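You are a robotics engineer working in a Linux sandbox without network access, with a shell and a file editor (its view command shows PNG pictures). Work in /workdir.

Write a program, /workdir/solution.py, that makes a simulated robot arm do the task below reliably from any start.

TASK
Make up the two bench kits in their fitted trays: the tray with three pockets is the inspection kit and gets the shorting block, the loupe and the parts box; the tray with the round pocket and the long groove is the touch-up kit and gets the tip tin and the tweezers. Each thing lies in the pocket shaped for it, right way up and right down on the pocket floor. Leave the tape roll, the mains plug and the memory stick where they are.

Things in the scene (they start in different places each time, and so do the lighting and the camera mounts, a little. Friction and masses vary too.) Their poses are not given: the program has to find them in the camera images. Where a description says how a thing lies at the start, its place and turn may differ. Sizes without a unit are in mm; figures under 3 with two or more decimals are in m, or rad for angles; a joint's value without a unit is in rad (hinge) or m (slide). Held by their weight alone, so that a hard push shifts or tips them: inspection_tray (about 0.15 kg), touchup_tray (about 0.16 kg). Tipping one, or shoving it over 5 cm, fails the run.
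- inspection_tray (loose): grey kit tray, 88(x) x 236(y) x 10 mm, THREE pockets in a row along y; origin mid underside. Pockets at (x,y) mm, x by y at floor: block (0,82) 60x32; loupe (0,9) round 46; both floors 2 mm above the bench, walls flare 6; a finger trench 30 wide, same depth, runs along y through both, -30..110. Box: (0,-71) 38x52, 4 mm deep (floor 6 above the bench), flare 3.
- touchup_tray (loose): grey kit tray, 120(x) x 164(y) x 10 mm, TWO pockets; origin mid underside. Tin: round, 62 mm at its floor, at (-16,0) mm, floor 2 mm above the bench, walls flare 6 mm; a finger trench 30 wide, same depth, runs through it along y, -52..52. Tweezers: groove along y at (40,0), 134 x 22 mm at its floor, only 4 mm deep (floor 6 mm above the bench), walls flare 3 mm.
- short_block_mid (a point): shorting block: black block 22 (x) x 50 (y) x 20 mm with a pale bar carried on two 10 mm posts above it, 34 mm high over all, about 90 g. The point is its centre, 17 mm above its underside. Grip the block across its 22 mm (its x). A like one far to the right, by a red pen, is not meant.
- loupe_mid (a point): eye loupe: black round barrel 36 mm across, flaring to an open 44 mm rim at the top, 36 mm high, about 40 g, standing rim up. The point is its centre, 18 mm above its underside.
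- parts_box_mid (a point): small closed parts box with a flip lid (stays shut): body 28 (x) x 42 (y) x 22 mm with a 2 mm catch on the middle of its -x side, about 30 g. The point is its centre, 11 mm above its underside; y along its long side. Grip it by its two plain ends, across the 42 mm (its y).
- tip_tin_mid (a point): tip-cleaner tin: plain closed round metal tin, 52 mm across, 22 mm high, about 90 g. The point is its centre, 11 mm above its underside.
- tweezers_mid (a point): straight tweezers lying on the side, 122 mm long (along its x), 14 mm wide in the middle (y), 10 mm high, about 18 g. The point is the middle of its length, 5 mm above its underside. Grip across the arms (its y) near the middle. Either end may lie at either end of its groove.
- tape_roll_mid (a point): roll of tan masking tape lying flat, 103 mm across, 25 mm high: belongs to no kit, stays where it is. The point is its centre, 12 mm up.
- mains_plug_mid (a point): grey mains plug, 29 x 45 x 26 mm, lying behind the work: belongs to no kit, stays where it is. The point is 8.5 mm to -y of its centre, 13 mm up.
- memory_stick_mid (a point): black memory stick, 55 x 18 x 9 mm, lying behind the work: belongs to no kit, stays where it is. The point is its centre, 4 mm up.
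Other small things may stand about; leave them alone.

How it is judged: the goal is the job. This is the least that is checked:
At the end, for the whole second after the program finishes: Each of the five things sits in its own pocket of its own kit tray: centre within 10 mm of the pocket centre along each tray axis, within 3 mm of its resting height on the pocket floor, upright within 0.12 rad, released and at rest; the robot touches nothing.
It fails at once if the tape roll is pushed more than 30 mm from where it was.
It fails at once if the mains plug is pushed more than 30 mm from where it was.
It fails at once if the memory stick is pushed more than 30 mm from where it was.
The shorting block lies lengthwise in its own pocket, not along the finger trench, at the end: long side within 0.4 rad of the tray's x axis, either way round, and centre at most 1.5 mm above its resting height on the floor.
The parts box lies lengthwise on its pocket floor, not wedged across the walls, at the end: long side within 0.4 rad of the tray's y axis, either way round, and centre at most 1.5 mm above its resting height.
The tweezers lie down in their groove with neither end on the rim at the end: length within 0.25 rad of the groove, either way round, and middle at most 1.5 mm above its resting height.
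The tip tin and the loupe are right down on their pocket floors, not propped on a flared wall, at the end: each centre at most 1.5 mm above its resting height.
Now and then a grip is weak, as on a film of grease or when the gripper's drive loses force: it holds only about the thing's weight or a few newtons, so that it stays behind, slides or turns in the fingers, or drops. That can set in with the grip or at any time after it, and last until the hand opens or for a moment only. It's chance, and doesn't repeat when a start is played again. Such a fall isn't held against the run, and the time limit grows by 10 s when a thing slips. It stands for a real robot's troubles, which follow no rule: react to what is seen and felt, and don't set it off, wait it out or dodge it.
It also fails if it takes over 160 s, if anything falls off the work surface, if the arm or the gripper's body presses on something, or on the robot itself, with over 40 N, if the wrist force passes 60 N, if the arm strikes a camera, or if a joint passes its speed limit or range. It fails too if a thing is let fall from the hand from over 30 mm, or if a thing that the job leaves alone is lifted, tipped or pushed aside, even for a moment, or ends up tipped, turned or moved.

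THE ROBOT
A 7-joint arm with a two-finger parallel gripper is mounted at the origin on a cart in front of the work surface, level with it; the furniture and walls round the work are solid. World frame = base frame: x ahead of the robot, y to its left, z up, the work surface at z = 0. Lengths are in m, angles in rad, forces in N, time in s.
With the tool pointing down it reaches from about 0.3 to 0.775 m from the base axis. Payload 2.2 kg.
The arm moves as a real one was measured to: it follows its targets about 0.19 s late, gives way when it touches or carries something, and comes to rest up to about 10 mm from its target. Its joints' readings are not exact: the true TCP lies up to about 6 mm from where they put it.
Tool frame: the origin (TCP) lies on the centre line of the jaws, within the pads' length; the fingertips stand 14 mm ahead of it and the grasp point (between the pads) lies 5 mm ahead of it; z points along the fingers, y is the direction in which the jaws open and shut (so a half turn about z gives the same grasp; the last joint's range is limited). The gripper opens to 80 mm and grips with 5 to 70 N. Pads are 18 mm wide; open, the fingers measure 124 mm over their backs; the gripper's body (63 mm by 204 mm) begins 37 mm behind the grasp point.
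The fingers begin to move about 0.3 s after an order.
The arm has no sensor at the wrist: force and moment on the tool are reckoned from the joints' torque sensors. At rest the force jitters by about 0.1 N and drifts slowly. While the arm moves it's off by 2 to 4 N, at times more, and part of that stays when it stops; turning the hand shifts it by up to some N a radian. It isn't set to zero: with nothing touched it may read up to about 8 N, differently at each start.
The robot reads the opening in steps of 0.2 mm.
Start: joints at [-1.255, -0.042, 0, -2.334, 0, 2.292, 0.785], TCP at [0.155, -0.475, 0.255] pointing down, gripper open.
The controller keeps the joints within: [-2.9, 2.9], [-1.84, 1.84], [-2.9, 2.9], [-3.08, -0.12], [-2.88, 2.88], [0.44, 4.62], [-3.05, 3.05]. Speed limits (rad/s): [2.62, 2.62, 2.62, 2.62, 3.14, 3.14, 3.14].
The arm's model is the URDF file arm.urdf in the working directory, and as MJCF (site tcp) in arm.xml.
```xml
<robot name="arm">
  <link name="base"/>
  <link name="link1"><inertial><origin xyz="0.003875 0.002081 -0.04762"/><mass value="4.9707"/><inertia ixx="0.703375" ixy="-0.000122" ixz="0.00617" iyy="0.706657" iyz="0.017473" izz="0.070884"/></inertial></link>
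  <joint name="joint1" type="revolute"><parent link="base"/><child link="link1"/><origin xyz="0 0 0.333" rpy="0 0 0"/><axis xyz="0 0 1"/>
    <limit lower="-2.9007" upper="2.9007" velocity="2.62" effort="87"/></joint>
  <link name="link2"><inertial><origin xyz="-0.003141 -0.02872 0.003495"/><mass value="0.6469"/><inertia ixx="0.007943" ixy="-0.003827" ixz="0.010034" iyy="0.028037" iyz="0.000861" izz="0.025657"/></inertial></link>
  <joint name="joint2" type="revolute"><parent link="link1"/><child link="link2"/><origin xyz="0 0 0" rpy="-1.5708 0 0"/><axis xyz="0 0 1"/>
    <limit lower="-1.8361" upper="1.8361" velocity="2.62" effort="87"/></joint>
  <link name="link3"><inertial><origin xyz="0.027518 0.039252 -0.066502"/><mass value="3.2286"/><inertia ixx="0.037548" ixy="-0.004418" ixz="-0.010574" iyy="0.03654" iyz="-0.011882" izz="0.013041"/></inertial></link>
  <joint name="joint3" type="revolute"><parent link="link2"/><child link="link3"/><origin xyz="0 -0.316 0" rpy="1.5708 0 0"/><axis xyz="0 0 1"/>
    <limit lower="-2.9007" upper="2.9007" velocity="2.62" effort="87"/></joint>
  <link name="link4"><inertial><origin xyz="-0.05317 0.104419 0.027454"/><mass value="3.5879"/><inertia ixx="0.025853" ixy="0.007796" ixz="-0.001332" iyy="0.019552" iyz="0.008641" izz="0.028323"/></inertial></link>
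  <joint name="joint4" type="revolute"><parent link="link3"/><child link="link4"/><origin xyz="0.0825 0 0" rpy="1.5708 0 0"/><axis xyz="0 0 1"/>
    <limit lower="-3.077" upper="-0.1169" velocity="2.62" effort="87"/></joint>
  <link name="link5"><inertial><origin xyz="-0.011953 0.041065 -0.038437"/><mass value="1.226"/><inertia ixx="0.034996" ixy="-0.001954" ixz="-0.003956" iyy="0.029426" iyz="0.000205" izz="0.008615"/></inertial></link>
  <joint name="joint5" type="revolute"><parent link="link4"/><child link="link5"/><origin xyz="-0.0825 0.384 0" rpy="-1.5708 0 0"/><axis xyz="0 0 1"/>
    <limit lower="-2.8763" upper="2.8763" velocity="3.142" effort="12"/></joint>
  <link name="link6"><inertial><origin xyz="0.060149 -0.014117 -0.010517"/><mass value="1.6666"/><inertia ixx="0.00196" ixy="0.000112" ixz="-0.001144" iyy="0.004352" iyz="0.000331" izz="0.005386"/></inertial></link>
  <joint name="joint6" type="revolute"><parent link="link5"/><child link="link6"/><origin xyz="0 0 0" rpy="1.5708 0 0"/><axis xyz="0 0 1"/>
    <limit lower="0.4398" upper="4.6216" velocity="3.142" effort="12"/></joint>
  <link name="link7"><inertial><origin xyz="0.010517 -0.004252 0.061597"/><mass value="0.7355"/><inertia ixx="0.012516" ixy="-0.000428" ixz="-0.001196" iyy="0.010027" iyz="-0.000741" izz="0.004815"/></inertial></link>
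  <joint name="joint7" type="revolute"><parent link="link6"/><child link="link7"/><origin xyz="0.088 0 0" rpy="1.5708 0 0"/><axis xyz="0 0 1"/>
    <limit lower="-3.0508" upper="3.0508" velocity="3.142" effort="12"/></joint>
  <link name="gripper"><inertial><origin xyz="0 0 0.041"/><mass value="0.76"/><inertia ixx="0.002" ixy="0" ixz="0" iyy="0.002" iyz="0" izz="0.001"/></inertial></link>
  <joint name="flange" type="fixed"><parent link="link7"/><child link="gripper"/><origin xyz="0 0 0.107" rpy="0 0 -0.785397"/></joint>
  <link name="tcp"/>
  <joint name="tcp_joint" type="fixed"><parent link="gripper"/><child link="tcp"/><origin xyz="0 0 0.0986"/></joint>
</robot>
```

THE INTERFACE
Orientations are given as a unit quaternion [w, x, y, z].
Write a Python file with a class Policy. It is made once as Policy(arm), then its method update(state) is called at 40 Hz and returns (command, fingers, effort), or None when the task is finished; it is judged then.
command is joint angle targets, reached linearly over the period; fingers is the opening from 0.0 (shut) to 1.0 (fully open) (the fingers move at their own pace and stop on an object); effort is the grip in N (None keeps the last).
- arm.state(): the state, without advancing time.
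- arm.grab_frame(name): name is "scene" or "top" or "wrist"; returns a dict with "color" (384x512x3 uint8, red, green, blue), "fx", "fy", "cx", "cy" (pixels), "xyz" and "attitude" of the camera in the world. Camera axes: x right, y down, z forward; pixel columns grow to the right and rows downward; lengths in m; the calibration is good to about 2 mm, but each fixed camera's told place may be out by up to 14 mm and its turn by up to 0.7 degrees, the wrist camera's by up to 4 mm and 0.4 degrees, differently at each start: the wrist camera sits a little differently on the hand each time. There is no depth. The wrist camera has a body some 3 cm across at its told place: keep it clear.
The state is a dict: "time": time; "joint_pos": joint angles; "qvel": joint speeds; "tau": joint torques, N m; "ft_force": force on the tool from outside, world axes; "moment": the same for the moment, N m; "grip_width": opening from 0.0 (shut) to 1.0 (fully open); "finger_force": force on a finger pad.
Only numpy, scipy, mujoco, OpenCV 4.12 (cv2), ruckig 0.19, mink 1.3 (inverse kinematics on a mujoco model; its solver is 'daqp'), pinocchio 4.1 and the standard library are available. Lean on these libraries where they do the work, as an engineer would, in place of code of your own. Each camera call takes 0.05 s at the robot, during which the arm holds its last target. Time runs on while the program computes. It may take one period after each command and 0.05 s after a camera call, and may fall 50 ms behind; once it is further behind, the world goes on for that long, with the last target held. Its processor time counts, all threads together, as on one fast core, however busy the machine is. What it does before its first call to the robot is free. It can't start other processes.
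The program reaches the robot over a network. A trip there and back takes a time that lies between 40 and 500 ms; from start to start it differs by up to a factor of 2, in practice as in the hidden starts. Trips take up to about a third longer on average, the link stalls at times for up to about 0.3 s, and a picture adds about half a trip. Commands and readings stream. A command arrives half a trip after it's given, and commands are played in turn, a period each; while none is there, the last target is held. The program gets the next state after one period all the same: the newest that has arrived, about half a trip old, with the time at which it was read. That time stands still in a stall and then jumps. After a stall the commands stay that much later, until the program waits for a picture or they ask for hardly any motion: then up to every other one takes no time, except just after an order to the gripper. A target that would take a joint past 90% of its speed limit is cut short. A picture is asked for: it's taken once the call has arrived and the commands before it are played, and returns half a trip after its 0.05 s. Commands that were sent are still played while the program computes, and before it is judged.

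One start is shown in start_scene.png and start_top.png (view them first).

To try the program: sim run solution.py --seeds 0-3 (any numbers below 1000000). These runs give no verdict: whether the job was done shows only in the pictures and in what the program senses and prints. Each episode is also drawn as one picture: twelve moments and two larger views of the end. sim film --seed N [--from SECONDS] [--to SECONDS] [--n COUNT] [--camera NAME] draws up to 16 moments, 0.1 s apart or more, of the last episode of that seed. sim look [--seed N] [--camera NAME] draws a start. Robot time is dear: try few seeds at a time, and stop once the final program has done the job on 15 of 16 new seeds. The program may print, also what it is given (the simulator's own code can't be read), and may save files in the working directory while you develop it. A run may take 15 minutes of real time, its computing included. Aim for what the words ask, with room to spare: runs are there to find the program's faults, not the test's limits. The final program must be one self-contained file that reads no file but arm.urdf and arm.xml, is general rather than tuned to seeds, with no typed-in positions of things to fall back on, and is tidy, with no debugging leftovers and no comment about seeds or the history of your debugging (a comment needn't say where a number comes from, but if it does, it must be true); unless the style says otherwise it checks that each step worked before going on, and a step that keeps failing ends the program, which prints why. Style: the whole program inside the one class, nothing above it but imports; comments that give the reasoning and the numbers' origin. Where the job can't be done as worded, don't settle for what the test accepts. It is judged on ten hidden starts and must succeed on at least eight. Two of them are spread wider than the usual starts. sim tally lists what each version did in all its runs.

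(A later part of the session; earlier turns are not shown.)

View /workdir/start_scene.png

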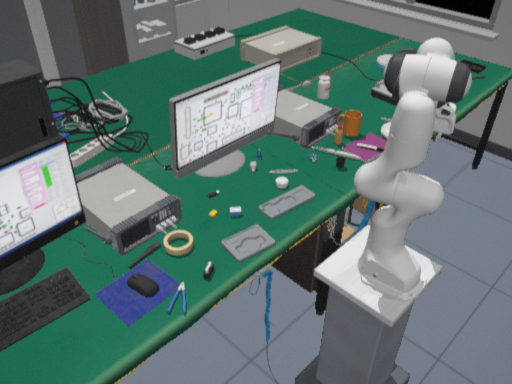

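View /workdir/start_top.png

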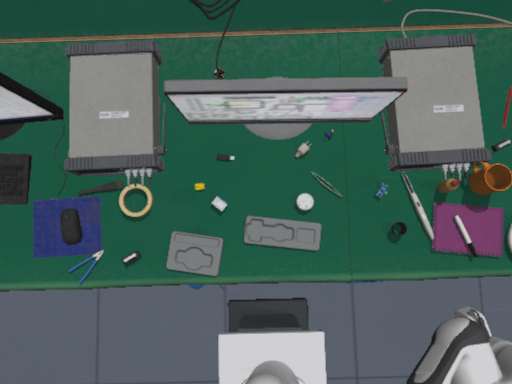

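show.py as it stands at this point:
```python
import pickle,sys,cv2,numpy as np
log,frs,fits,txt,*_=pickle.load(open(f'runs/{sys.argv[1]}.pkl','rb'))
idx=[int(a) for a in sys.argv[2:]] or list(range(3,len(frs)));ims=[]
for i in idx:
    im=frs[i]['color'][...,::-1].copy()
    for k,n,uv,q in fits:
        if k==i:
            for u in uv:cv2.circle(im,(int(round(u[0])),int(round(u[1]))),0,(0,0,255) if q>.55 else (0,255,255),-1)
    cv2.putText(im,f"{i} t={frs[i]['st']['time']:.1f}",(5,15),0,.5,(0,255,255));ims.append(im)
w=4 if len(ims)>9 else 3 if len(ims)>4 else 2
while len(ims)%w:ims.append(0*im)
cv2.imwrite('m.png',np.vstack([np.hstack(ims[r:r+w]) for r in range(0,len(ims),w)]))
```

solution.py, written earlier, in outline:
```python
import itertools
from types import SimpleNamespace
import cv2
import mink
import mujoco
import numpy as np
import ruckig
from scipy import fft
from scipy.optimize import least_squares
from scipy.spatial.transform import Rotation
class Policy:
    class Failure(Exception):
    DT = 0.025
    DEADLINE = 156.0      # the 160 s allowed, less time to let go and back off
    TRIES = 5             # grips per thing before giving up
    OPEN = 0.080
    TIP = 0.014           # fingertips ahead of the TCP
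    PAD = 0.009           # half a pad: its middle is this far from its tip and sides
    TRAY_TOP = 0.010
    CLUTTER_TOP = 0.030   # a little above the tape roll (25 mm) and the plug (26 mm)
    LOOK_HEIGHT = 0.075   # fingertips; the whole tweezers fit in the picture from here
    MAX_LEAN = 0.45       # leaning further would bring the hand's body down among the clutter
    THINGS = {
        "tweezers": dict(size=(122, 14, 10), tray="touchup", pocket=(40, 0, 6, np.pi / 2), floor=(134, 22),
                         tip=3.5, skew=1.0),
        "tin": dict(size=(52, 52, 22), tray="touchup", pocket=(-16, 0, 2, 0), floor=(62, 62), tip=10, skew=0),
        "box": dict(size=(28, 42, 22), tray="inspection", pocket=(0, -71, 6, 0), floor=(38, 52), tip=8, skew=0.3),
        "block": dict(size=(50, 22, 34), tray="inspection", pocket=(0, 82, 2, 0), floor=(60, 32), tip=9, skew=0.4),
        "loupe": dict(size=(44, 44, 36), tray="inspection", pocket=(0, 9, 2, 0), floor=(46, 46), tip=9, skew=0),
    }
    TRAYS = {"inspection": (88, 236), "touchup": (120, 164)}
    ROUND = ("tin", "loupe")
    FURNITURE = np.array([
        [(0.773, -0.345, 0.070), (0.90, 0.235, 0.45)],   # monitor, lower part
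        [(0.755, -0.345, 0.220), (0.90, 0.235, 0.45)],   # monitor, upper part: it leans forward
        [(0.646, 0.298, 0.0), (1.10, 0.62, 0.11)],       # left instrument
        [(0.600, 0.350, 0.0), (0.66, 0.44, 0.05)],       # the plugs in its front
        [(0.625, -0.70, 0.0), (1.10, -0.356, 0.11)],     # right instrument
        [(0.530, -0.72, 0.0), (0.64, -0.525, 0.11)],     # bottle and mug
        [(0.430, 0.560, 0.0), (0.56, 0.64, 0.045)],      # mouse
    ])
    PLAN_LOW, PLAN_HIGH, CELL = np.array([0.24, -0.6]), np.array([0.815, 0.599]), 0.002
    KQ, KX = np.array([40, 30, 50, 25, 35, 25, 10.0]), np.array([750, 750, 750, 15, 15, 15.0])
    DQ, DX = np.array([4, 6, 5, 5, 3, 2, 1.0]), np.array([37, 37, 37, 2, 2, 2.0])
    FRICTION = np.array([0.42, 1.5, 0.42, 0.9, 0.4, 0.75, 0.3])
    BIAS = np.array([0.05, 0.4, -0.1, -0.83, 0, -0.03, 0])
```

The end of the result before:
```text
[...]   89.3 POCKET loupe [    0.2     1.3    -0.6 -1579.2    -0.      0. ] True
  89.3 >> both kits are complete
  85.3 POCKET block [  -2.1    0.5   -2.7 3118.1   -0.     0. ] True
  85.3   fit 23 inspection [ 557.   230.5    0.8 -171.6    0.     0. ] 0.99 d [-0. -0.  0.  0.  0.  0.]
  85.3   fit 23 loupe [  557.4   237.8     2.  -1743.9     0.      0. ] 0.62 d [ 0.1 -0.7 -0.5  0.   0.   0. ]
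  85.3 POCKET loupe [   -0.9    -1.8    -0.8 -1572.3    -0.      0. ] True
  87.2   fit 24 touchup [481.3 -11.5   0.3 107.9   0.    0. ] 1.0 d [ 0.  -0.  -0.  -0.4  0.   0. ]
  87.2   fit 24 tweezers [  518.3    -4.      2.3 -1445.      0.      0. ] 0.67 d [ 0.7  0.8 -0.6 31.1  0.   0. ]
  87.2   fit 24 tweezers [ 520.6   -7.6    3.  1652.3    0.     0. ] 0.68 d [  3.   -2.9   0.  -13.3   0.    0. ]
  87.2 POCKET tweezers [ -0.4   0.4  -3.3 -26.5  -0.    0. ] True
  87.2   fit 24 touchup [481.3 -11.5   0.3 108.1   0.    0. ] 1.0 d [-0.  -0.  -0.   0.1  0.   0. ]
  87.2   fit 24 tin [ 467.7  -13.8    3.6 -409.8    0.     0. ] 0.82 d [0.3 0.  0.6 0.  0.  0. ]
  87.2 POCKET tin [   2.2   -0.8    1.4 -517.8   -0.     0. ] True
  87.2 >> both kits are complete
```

```bash
cd /workdir; python show.py 2311 17 18 19 20 21 22; cp m.png m1.png; python show.py 9932 14 15 17 18 19 21
cat > tl.py <<'E'
import pickle,sys,numpy as np
from solution import Policy
np.set_printoptions(precision=1,suppress=True,linewidth=200)
log=pickle.load(open(f'runs/{sys.argv[1]}.pkl','rb'))[0];p=Policy(None)
for st,o,t,h in log[::int(sys.argv[4]) if len(sys.argv)>4 else 4]:
    if float(sys.argv[2])<st['time']<float(sys.argv[3]):
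        p.state=st;H=p.as_pose(p.hand());print(round(st['time'],2),t*1e3,(H-t)[:4]*1e3,'w',round(st['grip_width']*80,1),round(o[1]*80),'ff',round(st['finger_force'],1),st['ft_force'],h)
E
python tl.py 2311 59.5 63.5; python tl.py 2570 23.2 24.4 2; python tl.py 2570 68 69.7 2;python tl.py 9932 46 54 8
```

View /workdir/m1.png

View /workdir/m.png

```text
59.53 [ 699.   -76.7   46.7  702.   290.6 -343.6] [0.9 0.7 4.7 3.5] w 69.4 69 ff 0.0 [-1.3 -0.4 -4. ] None
59.62 [ 699.   -76.7   39.2  702.   290.6 -343.6] [ 0.9  0.8 12.1  3.5] w 69.4 69 ff 0.0 [-1.2 -0.6 -3.9] None
59.73 [ 699.   -76.7   31.2  702.   290.6 -343.6] [ 1.2  1.  18.7  2.7] w 69.4 69 ff 0.0 [-1.8  0.8 -2.5] None
59.83 [ 699.   -76.7   23.2  702.   290.6 -343.6] [ 1.7  1.1 21.7 -2. ] w 69.4 69 ff 0.0 [-1.8 -0.4 -5.1] None
59.92 [ 699.   -76.7   15.2  702.   290.6 -343.6] [ 1.4  1.2 22.5 -5.7] w 69.4 69 ff 0.0 [-0.3  0.2 -3. ] None
60.03 [ 699.   -76.7    7.6  702.   290.6 -343.6] [ 1.1  1.2 21.6 -7.2] w 69.4 69 ff 0.0 [-1.5  1.9 -4.7] None
60.12 [ 699.   -76.7    3.8  702.   290.6 -343.6] [ 0.9  1.2 17.8 -7.8] w 69.4 69 ff 0.0 [-2.   0.7 -4.3] None
60.23 [ 699.   -76.7    3.6  702.   290.6 -343.6] [ 0.7  1.2 10.  -8.3] w 69.4 69 ff 0.0 [-0.9  0.1 -3.3] None
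60.33 [ 699.   -76.7    3.6  702.   290.6 -343.6] [ 0.2  1.5  4.  -9. ] w 69.4 69 ff 0.0 [-2.8  0.2 -2.8] None
60.42 [ 699.   -76.7    3.6  702.   290.6 -343.6] [ 0.6  1.3  3.2 -9. ] w 69.4 69 ff 1.2 [-3.4  0.3 -0.1] None
60.52 [ 699.   -76.7    3.6  702.   290.6 -343.6] [ 0.7  1.3  3.3 -9. ] w 69.4 69 ff 1.1 [-3.1  0.6 -0.7] None
60.62 [ 699.   -76.7    3.6  702.   290.6 -343.6] [ 0.7  1.3  3.3 -9. ] w 69.4 69 ff 1.1 [-3.1  0.5 -0.7] None
60.73 [ 699.   -76.7    3.6  702.   290.6 -343.6] [ 0.7  1.4  3.2 -8.7] w 69.4 69 ff 1.1 [-3.1  0.3 -0.7] None
60.83 [ 699.   -76.7    3.6  702.   290.6 -343.6] [ 0.8  1.4  3.  -5.6] w 69.4 69 ff 2.1 [-4.4  0.5  0.6] None
60.93 [ 699.   -76.7    3.6  702.   290.6 -343.6] [ 0.8  1.3  3.1 -4.3] w 69.4 69 ff 1.7 [-4.7 -0.2  0.6] None
61.02 [ 699.   -76.7    3.6  702.   290.6 -343.6] [ 0.8  1.3  3.1 -4. ] w 69.4 69 ff 1.9 [-5.3 -0.   0.2] None
61.12 [ 699.   -76.7    3.6  702.   290.6 -343.6] [ 0.8  1.3  3.1 -3.8] w 69.4 69 ff 1.9 [-5.5 -0.4 -0.1] None
61.23 [ 699.   -76.7    3.6  702.   290.6 -343.6] [ 0.8  1.3  3.  -3.5] w 69.4 69 ff 2.1 [-5.6 -0.2  1.1] None
61.33 [ 699.   -76.7    3.6  702.   290.6 -343.6] [ 0.9  1.3  2.8 -2. ] w 69.4 69 ff 3.2 [-6.5 -0.8  2.6] None
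61.42 [ 699.   -76.7    3.6  702.   290.6 -343.6] [ 0.9  1.3  2.8 -1.6] w 69.4 69 ff 3.1 [-6.9 -1.   2.7] None
61.52 [ 699.   -76.7    3.6  702.   290.6 -343.6] [ 0.9  1.3  2.8 -1.6] w 69.4 0 ff 3.1 [-7.  -1.   2.7] None
61.62 [ 699.   -76.7    3.6  702.   290.6 -343.6] [ 0.9  1.3  2.8 -1.6] w 69.4 0 ff 3.1 [-7.  -1.1  2.7] None
61.73 [ 699.   -76.7    3.6  702.   290.6 -343.6] [ 0.9  1.3  2.8 -1.6] w 69.4 0 ff 3.1 [-6.9 -1.   2.6] None
61.83 [ 699.   -76.7    3.6  702.   290.6 -343.6] [ 0.9  1.3  2.8 -1.6] w 69.4 0 ff 3.1 [-7.1 -1.   2.7] None
61.92 [ 699.   -76.7    3.6  702.   290.6 -343.6] [ 1.   1.1  2.9 -1.6] w 67.9 0 ff 2.3 [-4.3 -3.3  0.3] None
62.02 [ 699.   -76.7    3.6  702.   290.6 -343.6] [ 3.  -1.3  3.1 -1.4] w 59.5 0 ff 0.8 [ 0.2 -0.7 -2.5] None
62.12 [ 699.   -76.7    3.6  702.   290.6 -343.6] [ 5.4 -2.9  2.7 -1.1] w 49.8 0 ff 1.4 [ 0.5 -1.3 -1.2] None
62.23 [ 699.   -76.7    3.6  702.   290.6 -343.6] [ 7.1 -4.   2.6 -1.3] w 39.9 0 ff 1.6 [ 0.3  0.1 -0.6] None
62.33 [ 699.   -76.7    3.6  702.   290.6 -343.6] [ 7.8 -4.4  2.6 -1.3] w 29.9 0 ff 1.6 [-0.5  0.5 -1.1] None
62.42 [ 699.   -76.7    3.6  702.   290.6 -343.6] [ 8.  -4.3  2.6 -1.2] w 19.9 0 ff 1.7 [-0.1  0.1 -0.8] None
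62.52 [ 699.   -76.7    3.6  702.   290.6 -343.6] [ 8.  -3.8  2.5 -0.3] w 12.2 0 ff 25.2 [-0.9 -0.7 -0.4] None
62.63 [ 699.   -76.7    3.6  702.   290.6 -343.6] [ 8.  -3.7  2.5 -0.2] w 12.2 0 ff 25.4 [-1.6 -1.1 -0.1] None
62.73 [ 699.   -76.7    4.6  702.   290.6 -343.6] [ 8.  -3.7  1.5 -0.3] w 12.2 0 ff 25.4 [-1.6 -1.3 -0.1] tweezers
62.83 [ 699.   -76.7   11.5  702.   290.6 -343.6] [ 8.  -3.7 -5.4 -0.3] w 12.2 0 ff 25.4 [-1.7 -1.4 -0.3] tweezers
62.92 [ 699.   -76.7   26.1  702.   290.6 -343.6] [  8.   -3.7 -19.7   0.1] w 12.2 0 ff 25.0 [ 0.5 -0.8 -2.8] tweezers
63.02 [ 699.   -76.7   43.2  702.   290.6 -343.6] [  5.   -1.7 -34.7   5.5] w 12.2 0 ff 24.8 [-0.8  0.2 -5.4] tweezers
63.12 [ 699.   -76.7   56.6  702.   290.6 -343.6] [  1.3   0.7 -39.8   7.7] w 12.2 0 ff 24.8 [-1.6  0.5 -5.8] tweezers
63.23 [ 699.   -76.7   61.9  702.   290.6 -343.6] [  0.1   1.5 -30.6   8.1] w 12.2 0 ff 24.8 [-1.5  0.1 -4.8] tweezers
63.33 [ 699.   -76.7   62.4  702.   290.6 -343.6] [  0.6   1.1 -15.2   7.8] w 12.2 0 ff 24.8 [-0.8 -0.7 -4. ] tweezers
63.42 [ 698.6  -76.6   62.4  705.3  291.3 -342.4] [ 2.1  0.4 -3.8  4.6] w 12.2 0 ff 24.8 [-0.8 -0.6 -2.7] tweezers
23.21 [  372.3  -324.2     8.4 -1570.8     0.      0. ] [ 0.5  0.9  0.2 -0.4] w 64.5 0 ff 0.0 [-0.1 -2.3  0.2] None
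23.26 [  372.3  -324.2     8.4 -1570.8     0.      0. ] [ 0.5  0.9  0.2 -0.4] w 60.0 0 ff 0.0 [ 0.  -2.4  0.1] None
23.31 [  372.3  -324.2     8.4 -1570.8     0.      0. ] [ 0.5  0.9  0.2 -0.4] w 55.3 0 ff 0.0 [-0.1 -2.6  0.1] None
23.36 [  372.3  -324.2     8.4 -1570.8     0.      0. ] [ 0.5  0.9  0.2 -0.5] w 51.6 0 ff 25.0 [-0.3 -2.3 -0.1] None
23.41 [  372.3  -324.2     8.4 -1570.8     0.      0. ] [ 0.5  0.9  0.2 -0.4] w 51.6 0 ff 25.0 [-0.2 -2.5 -0. ] None
23.46 [  372.3  -324.2     8.4 -1570.8     0.      0. ] [ 0.5  0.9  0.2 -0.4] w 51.6 0 ff 25.0 [-0.2 -2.3 -0. ] None
23.51 [  372.3  -324.2     8.5 -1570.8     0.      0. ] [ 0.5  0.9  0.1 -0.4] w 51.6 0 ff 25.0 [-0.1 -2.3  0.1] tin
23.56 [  372.3  -324.2     9.4 -1570.8     0.      0. ] [ 0.5  0.9 -0.8 -0.4] w 51.8 0 ff 10.7 [-0.3 -2.3  0. ] tin
23.61 [  372.3  -324.2    11.8 -1570.8     0.      0. ] [ 0.5  0.9 -3.2 -0.4] w 51.9 0 ff 6.2 [-0.2 -2.3 -0.1] tin
23.66 [  372.3  -324.2    15.7 -1570.8     0.      0. ] [ 0.5  0.9 -7.1 -0.4] w 51.9 0 ff 5.8 [-0.2 -2.5 -0. ] tin
23.71 [  372.3  -324.2    20.5 -1570.8     0.      0. ] [  0.5   0.9 -11.9  -0.4] w 51.9 0 ff 5.8 [-0.1 -2.4 -0.1] tin
23.76 [  372.3  -324.2    25.4 -1570.8     0.      0. ] [  0.6   0.8 -16.7  -0.5] w 51.9 0 ff 5.8 [ 0.  -2.4 -0.7] tin
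23.81 [  372.3  -324.2    29.6 -1570.8     0.      0. ] [  0.5   0.9 -20.2  -0.4] w 51.9 0 ff 5.8 [ 0.3 -3.6 -1.6] tin
23.86 [  372.3  -324.2    32.5 -1570.8     0.      0. ] [  0.1   1.2 -21.1  -0.3] w 51.9 0 ff 5.8 [-0.1 -3.7 -3. ] tin
23.91 [  372.3  -324.2    33.7 -1570.8     0.      0. ] [ -0.2   1.5 -19.1  -0.3] w 51.8 0 ff 5.8 [-0.1 -2.4 -3.7] tin
23.96 [  372.3  -324.2    34.  -1570.8     0.      0. ] [ -0.3   1.5 -15.3  -0.3] w 51.8 0 ff 5.8 [-0.1 -3.2 -2.8] tin
24.01 [  372.3  -324.2    34.  -1570.7     0.      0. ] [ -0.3   1.4 -11.1  -0.2] w 51.2 0 ff 5.7 [-1.1 -3.2 -1.7] tin
24.06 [  372.6  -323.8    34.  -1569.5     0.1     0.1] [-0.2  0.7 -7.2 -1.4] w 43.0 0 ff 0.0 [-0.8 -4.5 -3. ] None
24.11 [  373.5  -322.8    34.  -1566.4     0.1     0.2] [-0.6 -0.7 -4.2 -4.5] w 33.1 0 ff 0.0 [-0.8 -3.6 -1.2] None
24.16 [  374.4  -321.6    34.  -1562.1     0.2     0.3] [-1.1 -2.3 -2.4 -8.7] w 23.1 0 ff 0.0 [-1.3 -2.9  0.5] None
24.21 [  375.   -320.5    34.  -1558.4     0.2     0.3] [ -1.6  -3.6  -1.2 -12.5] w 13.1 0 ff 0.0 [-0.5 -2.9 -1.3] None
24.26 [  375.2  -319.9    34.  -1556.5     0.2     0.3] [ -1.8  -3.9  -0.5 -13.9] w 4.9 0 ff 0.0 [-1.7 -3.3 -0.1] None
24.31 [  375.2  -319.9    34.  -1556.5     0.2     0.3] [ -1.2  -3.3  -0.1 -12.2] w 1.7 0 ff 0.0 [-1.7 -3.6 -1.4] None
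24.36 [  375.2  -319.9    34.  -1556.5     0.2     0.3] [-0.2 -2.1  0.  -8.5] w 0.5 10 ff 0.0 [-1.7 -3.5 -2.1] None
68.01 [ 681.5 -125.7    8.9  941.9  363.9 -264.7] [ 0.7  0.6  0.5 -0.9] w 73.8 0 ff 0.0 [-0.6  2.4 -0. ] None
68.06 [ 681.5 -125.7    8.9  941.9  363.9 -264.7] [ 0.7  0.6  0.5 -0.8] w 73.8 0 ff 0.0 [-0.   2.3  0.1] None
68.11 [ 681.5 -125.7    8.9  941.9  363.9 -264.7] [ 0.8  0.7  0.6 -0.7] w 73.8 0 ff 0.0 [-0.4  2.4 -0.1] None
68.16 [ 681.5 -125.7    8.9  941.9  363.9 -264.7] [ 0.8  0.8  0.6 -0.7] w 73.8 0 ff 0.0 [-0.2  2.4 -0.1] None
68.21 [ 681.5 -125.7    8.9  941.9  363.9 -264.7] [ 0.8  0.8  0.6 -0.7] w 73.8 0 ff 0.0 [-0.3  2.5  0. ] None
68.26 [ 681.5 -125.7    8.9  941.9  363.9 -264.7] [ 0.8  0.8  0.6 -0.7] w 72.1 0 ff 0.0 [-0.3  2.6 -0.1] None
68.31 [ 681.5 -125.7    8.9  941.9  363.9 -264.7] [ 0.8  0.8  0.6 -0.7] w 68.4 0 ff 0.0 [-0.3  2.6  0. ] None
68.36 [ 681.5 -125.7    8.9  941.9  363.9 -264.7] [ 0.8  0.8  0.6 -0.7] w 63.8 0 ff 0.0 [-0.2  2.6  0.1] None
68.41 [ 681.5 -125.7    8.9  941.9  363.9 -264.7] [ 0.8  0.8  0.6 -0.7] w 58.9 0 ff 0.0 [-0.3  2.6  0.1] None
68.46 [ 681.5 -125.7    8.9  941.9  363.9 -264.7] [ 0.8  0.7  0.6 -0.7] w 54.0 0 ff 0.0 [-0.2  2.6 -0.1] None
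68.51 [ 681.5 -125.7    8.9  941.9  363.9 -264.7] [ 0.8  0.7  0.7 -0.7] w 49.1 0 ff 0.1 [-0.3  2.2 -0.2] None
68.56 [ 681.5 -125.7    8.9  941.9  363.9 -264.7] [ 0.9  0.7  0.7 -0.7] w 44.1 0 ff 0.1 [-0.2  2.   0.1] None
68.61 [ 681.5 -125.7    8.9  941.9  363.9 -264.7] [ 0.9  0.6  0.7 -0.7] w 39.2 0 ff 0.1 [-0.2  2.1 -0.1] None
68.66 [ 681.5 -125.7    8.9  941.9  363.9 -264.7] [ 0.9  0.6  0.7 -0.7] w 34.1 0 ff 0.1 [-0.3  2.1  0.2] None
68.71 [ 681.5 -125.7    8.9  941.9  363.9 -264.7] [ 0.9  0.6  0.7 -0.7] w 29.2 0 ff 0.1 [-0.4  2.  -0.1] None
68.76 [ 681.5 -125.7    8.9  941.9  363.9 -264.7] [ 0.9  0.6  0.7 -0.8] w 24.3 0 ff 1.8 [-0.6  2.3 -0.2] None
68.81 [ 681.5 -125.7    8.9  941.9  363.9 -264.7] [ 1.   0.7  0.7 -0.7] w 22.0 0 ff 24.3 [-0.8  2.  -0.2] None
68.86 [ 681.5 -125.7    8.9  941.9  363.9 -264.7] [ 1.   0.7  0.7 -0.7] w 22.0 0 ff 24.3 [-1.2  1.8  0.3] None
68.91 [ 681.5 -125.7    8.9  941.9  363.9 -264.7] [ 1.   0.6  0.7 -0.7] w 22.0 0 ff 24.3 [-1.2  1.9  0.4] block
68.96 [ 681.5 -125.7    9.3  941.9  363.9 -264.7] [ 1.   0.7  0.3 -0.7] w 21.9 0 ff 10.8 [-1.2  1.7 -0.4] block
69.01 [ 681.5 -125.7   10.8  941.9  363.9 -264.7] [ 0.9  0.7 -1.4 -0.7] w 21.9 0 ff 6.3 [-1.3  1.5  1.1] block
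69.06 [ 681.5 -125.7   14.2  941.9  363.9 -264.7] [ 0.9  0.7 -4.8 -0.7] w 21.9 0 ff 5.9 [-1.3  1.4  1. ] block
69.11 [ 681.5 -125.7   19.6  941.9  363.9 -264.7] [  0.9   0.7 -10.2  -0.7] w 21.9 0 ff 5.8 [-1.2  1.4  1. ] block
69.16 [ 681.5 -125.7   26.3  941.9  363.9 -264.7] [  0.9   0.7 -16.8  -0.7] w 21.9 0 ff 5.8 [-1.1  1.4  1. ] block
69.21 [ 681.5 -125.7   33.5  941.9  363.9 -264.7] [  1.    0.7 -23.7  -0.3] w 21.9 0 ff 5.8 [-1.4  1.  -0.4] block
69.26 [ 681.5 -125.7   40.6  941.9  363.9 -264.7] [  0.7   0.8 -29.4   1.1] w 21.9 0 ff 5.8 [-0.7  1.2 -0.9] block
69.31 [ 681.5 -125.7   46.7  941.9  363.9 -264.7] [  0.    1.  -32.6   3.2] w 21.9 0 ff 5.8 [-0.5  1.6 -1.3] block
69.36 [ 681.5 -125.7   51.1  941.9  363.9 -264.7] [ -0.6   1.  -32.4   4.4] w 21.7 0 ff 5.8 [-3.   0.1 -1.1] block
69.41 [ 681.5 -125.7   53.5  941.9  363.9 -264.7] [ -0.9   0.9 -29.    5.1] w 21.2 0 ff 5.7 [-1.8  1.6 -0.8] block
69.46 [ 681.5 -125.7   54.3  941.9  363.9 -264.7] [ -0.7   0.6 -23.2   5.5] w 12.2 0 ff 0.3 [-1.4  1.3 -1.8] None
69.51 [ 681.5 -125.7   54.4  941.9  363.9 -264.7] [ -0.3   0.4 -16.4   5.9] w 4.4 0 ff 0.0 [-1.6  2.2 -0.6] None
69.56 [ 681.5 -125.7   54.5  941.9  363.9 -264.7] [  0.4   0.3 -10.2   6.3] w 1.6 11 ff 0.0 [-2.   1.5  0.4] None
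69.61 [ 681.5 -125.7   54.5  941.9  363.9 -264.7] [ 1.1  0.2 -5.1  7.3] w 0.5 11 ff 0.0 [-1.4  1.6  0.6] None
69.66 [ 681.5 -125.7   54.5  941.9  363.9 -264.7] [ 1.6  0.2 -1.7  8.1] w 0.5 11 ff 0.0 [-1.2  0.2  0.4] None
46.46 [571.4 251.3  75.   37.8  -0.   -0. ] [ 5.1 -0.2  0.2  0.4] w 79.9 69 ff 0.0 [ 0.4 -0.3  0.1] None
46.66 [537.9 251.3  75.   37.8  -0.   -0. ] [36.7 -0.7  0.  -0.3] w 79.9 69 ff 0.0 [ 2.4 -1.   1.8] None
46.87 [505.  251.3  75.   37.8  -0.   -0. ] [42.3 -1.5 -0.9 -1.9] w 70.8 69 ff 0.0 [ 1.2 -0.4  0.4] None
47.07 [500.  251.3  75.   37.7  -0.   -0. ] [13.  -0.1 -1.4 -0.9] w 69.4 69 ff 0.0 [ 1.2  0.5 -0.8] None
47.27 [500.  251.3  74.4  -0.2  -0.   -0. ] [ 2.5 -0.3  0.1 37.8] w 69.4 69 ff 0.0 [ 0.6 -1.  -0.5] None
47.46 [ 500.   251.4   71.5 -179.7   -0.    -0. ] [  1.5  -0.9   3.3 185.5] w 69.4 69 ff 0.0 [0.7 0.8 0.5] None
47.66 [ 500.   251.5   66.7 -468.5   -0.    -0. ] [  1.2  -1.2   6.4 302.3] w 69.4 69 ff 0.0 [ 1.1 -0.6 -0.9] None
47.86 [ 500.   251.7   61.9 -768.5   -0.    -0. ] [  0.6  -1.6   6.8 313.7] w 69.4 69 ff 0.0 [1.3 1.  0.4] None
48.07 [  500.    251.8    57.  -1068.5    -0.     -0. ] [  0.2  -2.    6.4 300.3] w 69.4 69 ff 0.0 [0.6 0.9 0.8] None
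48.27 [  500.    252.     52.5 -1340.6    -0.     -0. ] [  0.1  -2.1   5.9 272.2] w 69.4 69 ff 0.0 [ 1.6 -0.1  1. ] None
48.46 [  500.    252.     50.3 -1478.4    -0.     -0. ] [  0.1  -2.2   3.7 145.3] w 69.4 69 ff 0.0 [ 1.7  0.8 -0.1] None
48.66 [  500.    252.     50.  -1495.3     0.     -0. ] [ 0.  -2.2  1.  16.4] w 69.4 69 ff 0.0 [0.9 0.5 1. ] None
48.86 [  511.2   252.     50.  -1495.3     0.     -0. ] [-11.1  -2.2   0.3  -2.1] w 69.4 69 ff 0.0 [ 1.4 -0.1  0.9] None
49.06 [  557.6   252.     50.  -1495.3     0.     -0. ] [-51.8  -0.6   0.   -1.6] w 69.4 69 ff 0.0 [ 0.8 -0.   0.1] None
49.27 [  613.5   252.     50.  -1495.3     0.     -0. ] [-69.6   1.6   1.7   0.7] w 69.4 69 ff 0.0 [0.5 0.4 1. ] None
49.46 [  638.6   252.     50.  -1495.3     0.     -0. ] [-40.9   1.3   4.5  -0.1] w 69.4 69 ff 0.0 [1.9 0.4 0.9] None
49.66 [  639.8   252.     50.  -1495.3     0.     -0. ] [-8.  -1.1  3.5 -2.6] w 69.4 69 ff 0.0 [ 2.3 -1.1  1. ] None
49.87 [  639.8   252.     50.  -1495.3     0.     -0. ] [-2.3 -1.5  0.6 -3.2] w 69.4 69 ff 0.0 [ 1.2 -0.8  0.3] None
50.06 [  639.8   252.     49.9 -1495.3     0.     -0. ] [-1.3 -1.1  0.3 -3.2] w 69.4 69 ff 0.0 [ 1.5 -1.   0.3] None
50.26 [  639.8   252.     39.2 -1495.3     0.     -0. ] [-1.  -1.  11.2 -3.3] w 69.4 69 ff 0.0 [ 1.3 -0.7 -0.1] None
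50.47 [  639.8   252.     23.2 -1495.3     0.     -0. ] [-0.4 -0.7 20.7 -3.3] w 69.4 69 ff 0.0 [ 1.4 -0.5  1.4] None
50.66 [  639.8   252.      7.3 -1495.3     0.     -0. ] [-0.8 -0.9 22.1 -3.3] w 69.4 69 ff 0.0 [ 1.9  0.6 -0.2] None
50.86 [  639.8   252.      1.8 -1495.3    -0.     -0. ] [-1.1 -1.  11.1 -3.4] w 69.4 69 ff 0.0 [1.6 0.2 0.5] None
51.07 [  639.8   252.      1.8 -1495.3    -0.     -0. ] [-1.6 -1.2  2.1 -3.4] w 69.4 69 ff 0.0 [3.5 0.7 2.2] None
51.26 [  639.8   252.      1.8 -1495.3    -0.     -0. ] [-1.  -1.   2.  -3.3] w 69.4 69 ff 0.3 [ 1.5 -0.4  2.2] None
51.47 [  639.8   252.      1.8 -1495.3    -0.     -0. ] [-0.9 -0.9  2.  -2.8] w 69.4 69 ff 1.4 [-0.4 -0.8  3.5] None
51.66 [  639.8   252.      1.8 -1495.3    -0.     -0. ] [-0.9 -0.9  2.  -2.6] w 69.4 69 ff 1.3 [-0.6 -0.6  3. ] None
51.86 [  639.8   252.      1.8 -1495.3    -0.     -0. ] [-0.9 -1.   1.9 -2.2] w 69.4 69 ff 2.1 [-1.9 -0.9  4.1] None
52.06 [  639.8   252.      1.8 -1495.3    -0.     -0. ] [-0.9 -1.   1.9 -1.2] w 69.4 69 ff 1.9 [-1.7 -1.1  4.2] None
52.26 [  639.8   252.      1.8 -1495.3    -0.     -0. ] [-0.9 -1.   1.9 -1.1] w 69.4 0 ff 1.9 [-1.9 -1.1  3.8] None
52.47 [  639.8   252.      1.8 -1495.3    -0.     -0. ] [-0.9 -1.   1.9 -1.1] w 69.4 0 ff 1.9 [-2.  -1.1  3.8] None
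52.66 [  639.8   252.      1.8 -1495.3    -0.     -0. ] [ 2.7 -0.4  1.4 -0.1] w 57.2 0 ff 0.7 [ 1.5 -1.7  2.4] None
52.86 [  639.8   252.      1.8 -1495.3    -0.     -0. ] [5.5 0.1 1.2 0.5] w 37.4 0 ff 0.8 [ 2.8 -1.5  1.3] None
53.07 [  639.8   252.      1.8 -1495.3    -0.     -0. ] [6.  0.3 1.2 0.8] w 16.6 0 ff 0.8 [ 2.6 -0.9  1.5] None
53.27 [  639.8   252.      1.9 -1495.3    -0.     -0. ] [6.  0.4 1.  0.8] w 12.6 0 ff 24.8 [ 2.  -1.3  1.9] tweezers
53.46 [  639.8   252.     16.3 -1495.3    -0.     -0. ] [  6.    0.4 -13.4   0.9] w 12.6 0 ff 24.9 [ 2.  -1.2  1.9] tweezers
53.67 [  639.8   252.     48.1 -1495.3    -0.     -0. ] [  1.1  -1.5 -38.3   0.9] w 12.6 0 ff 24.8 [ 1.9 -0.6 -0.6] tweezers
53.86 [  639.8   252.     58.8 -1495.3    -0.     -0. ] [ -0.   -1.9 -21.    0.8] w 12.6 0 ff 24.8 [ 2.6 -0.  -0.8] tweezers
```

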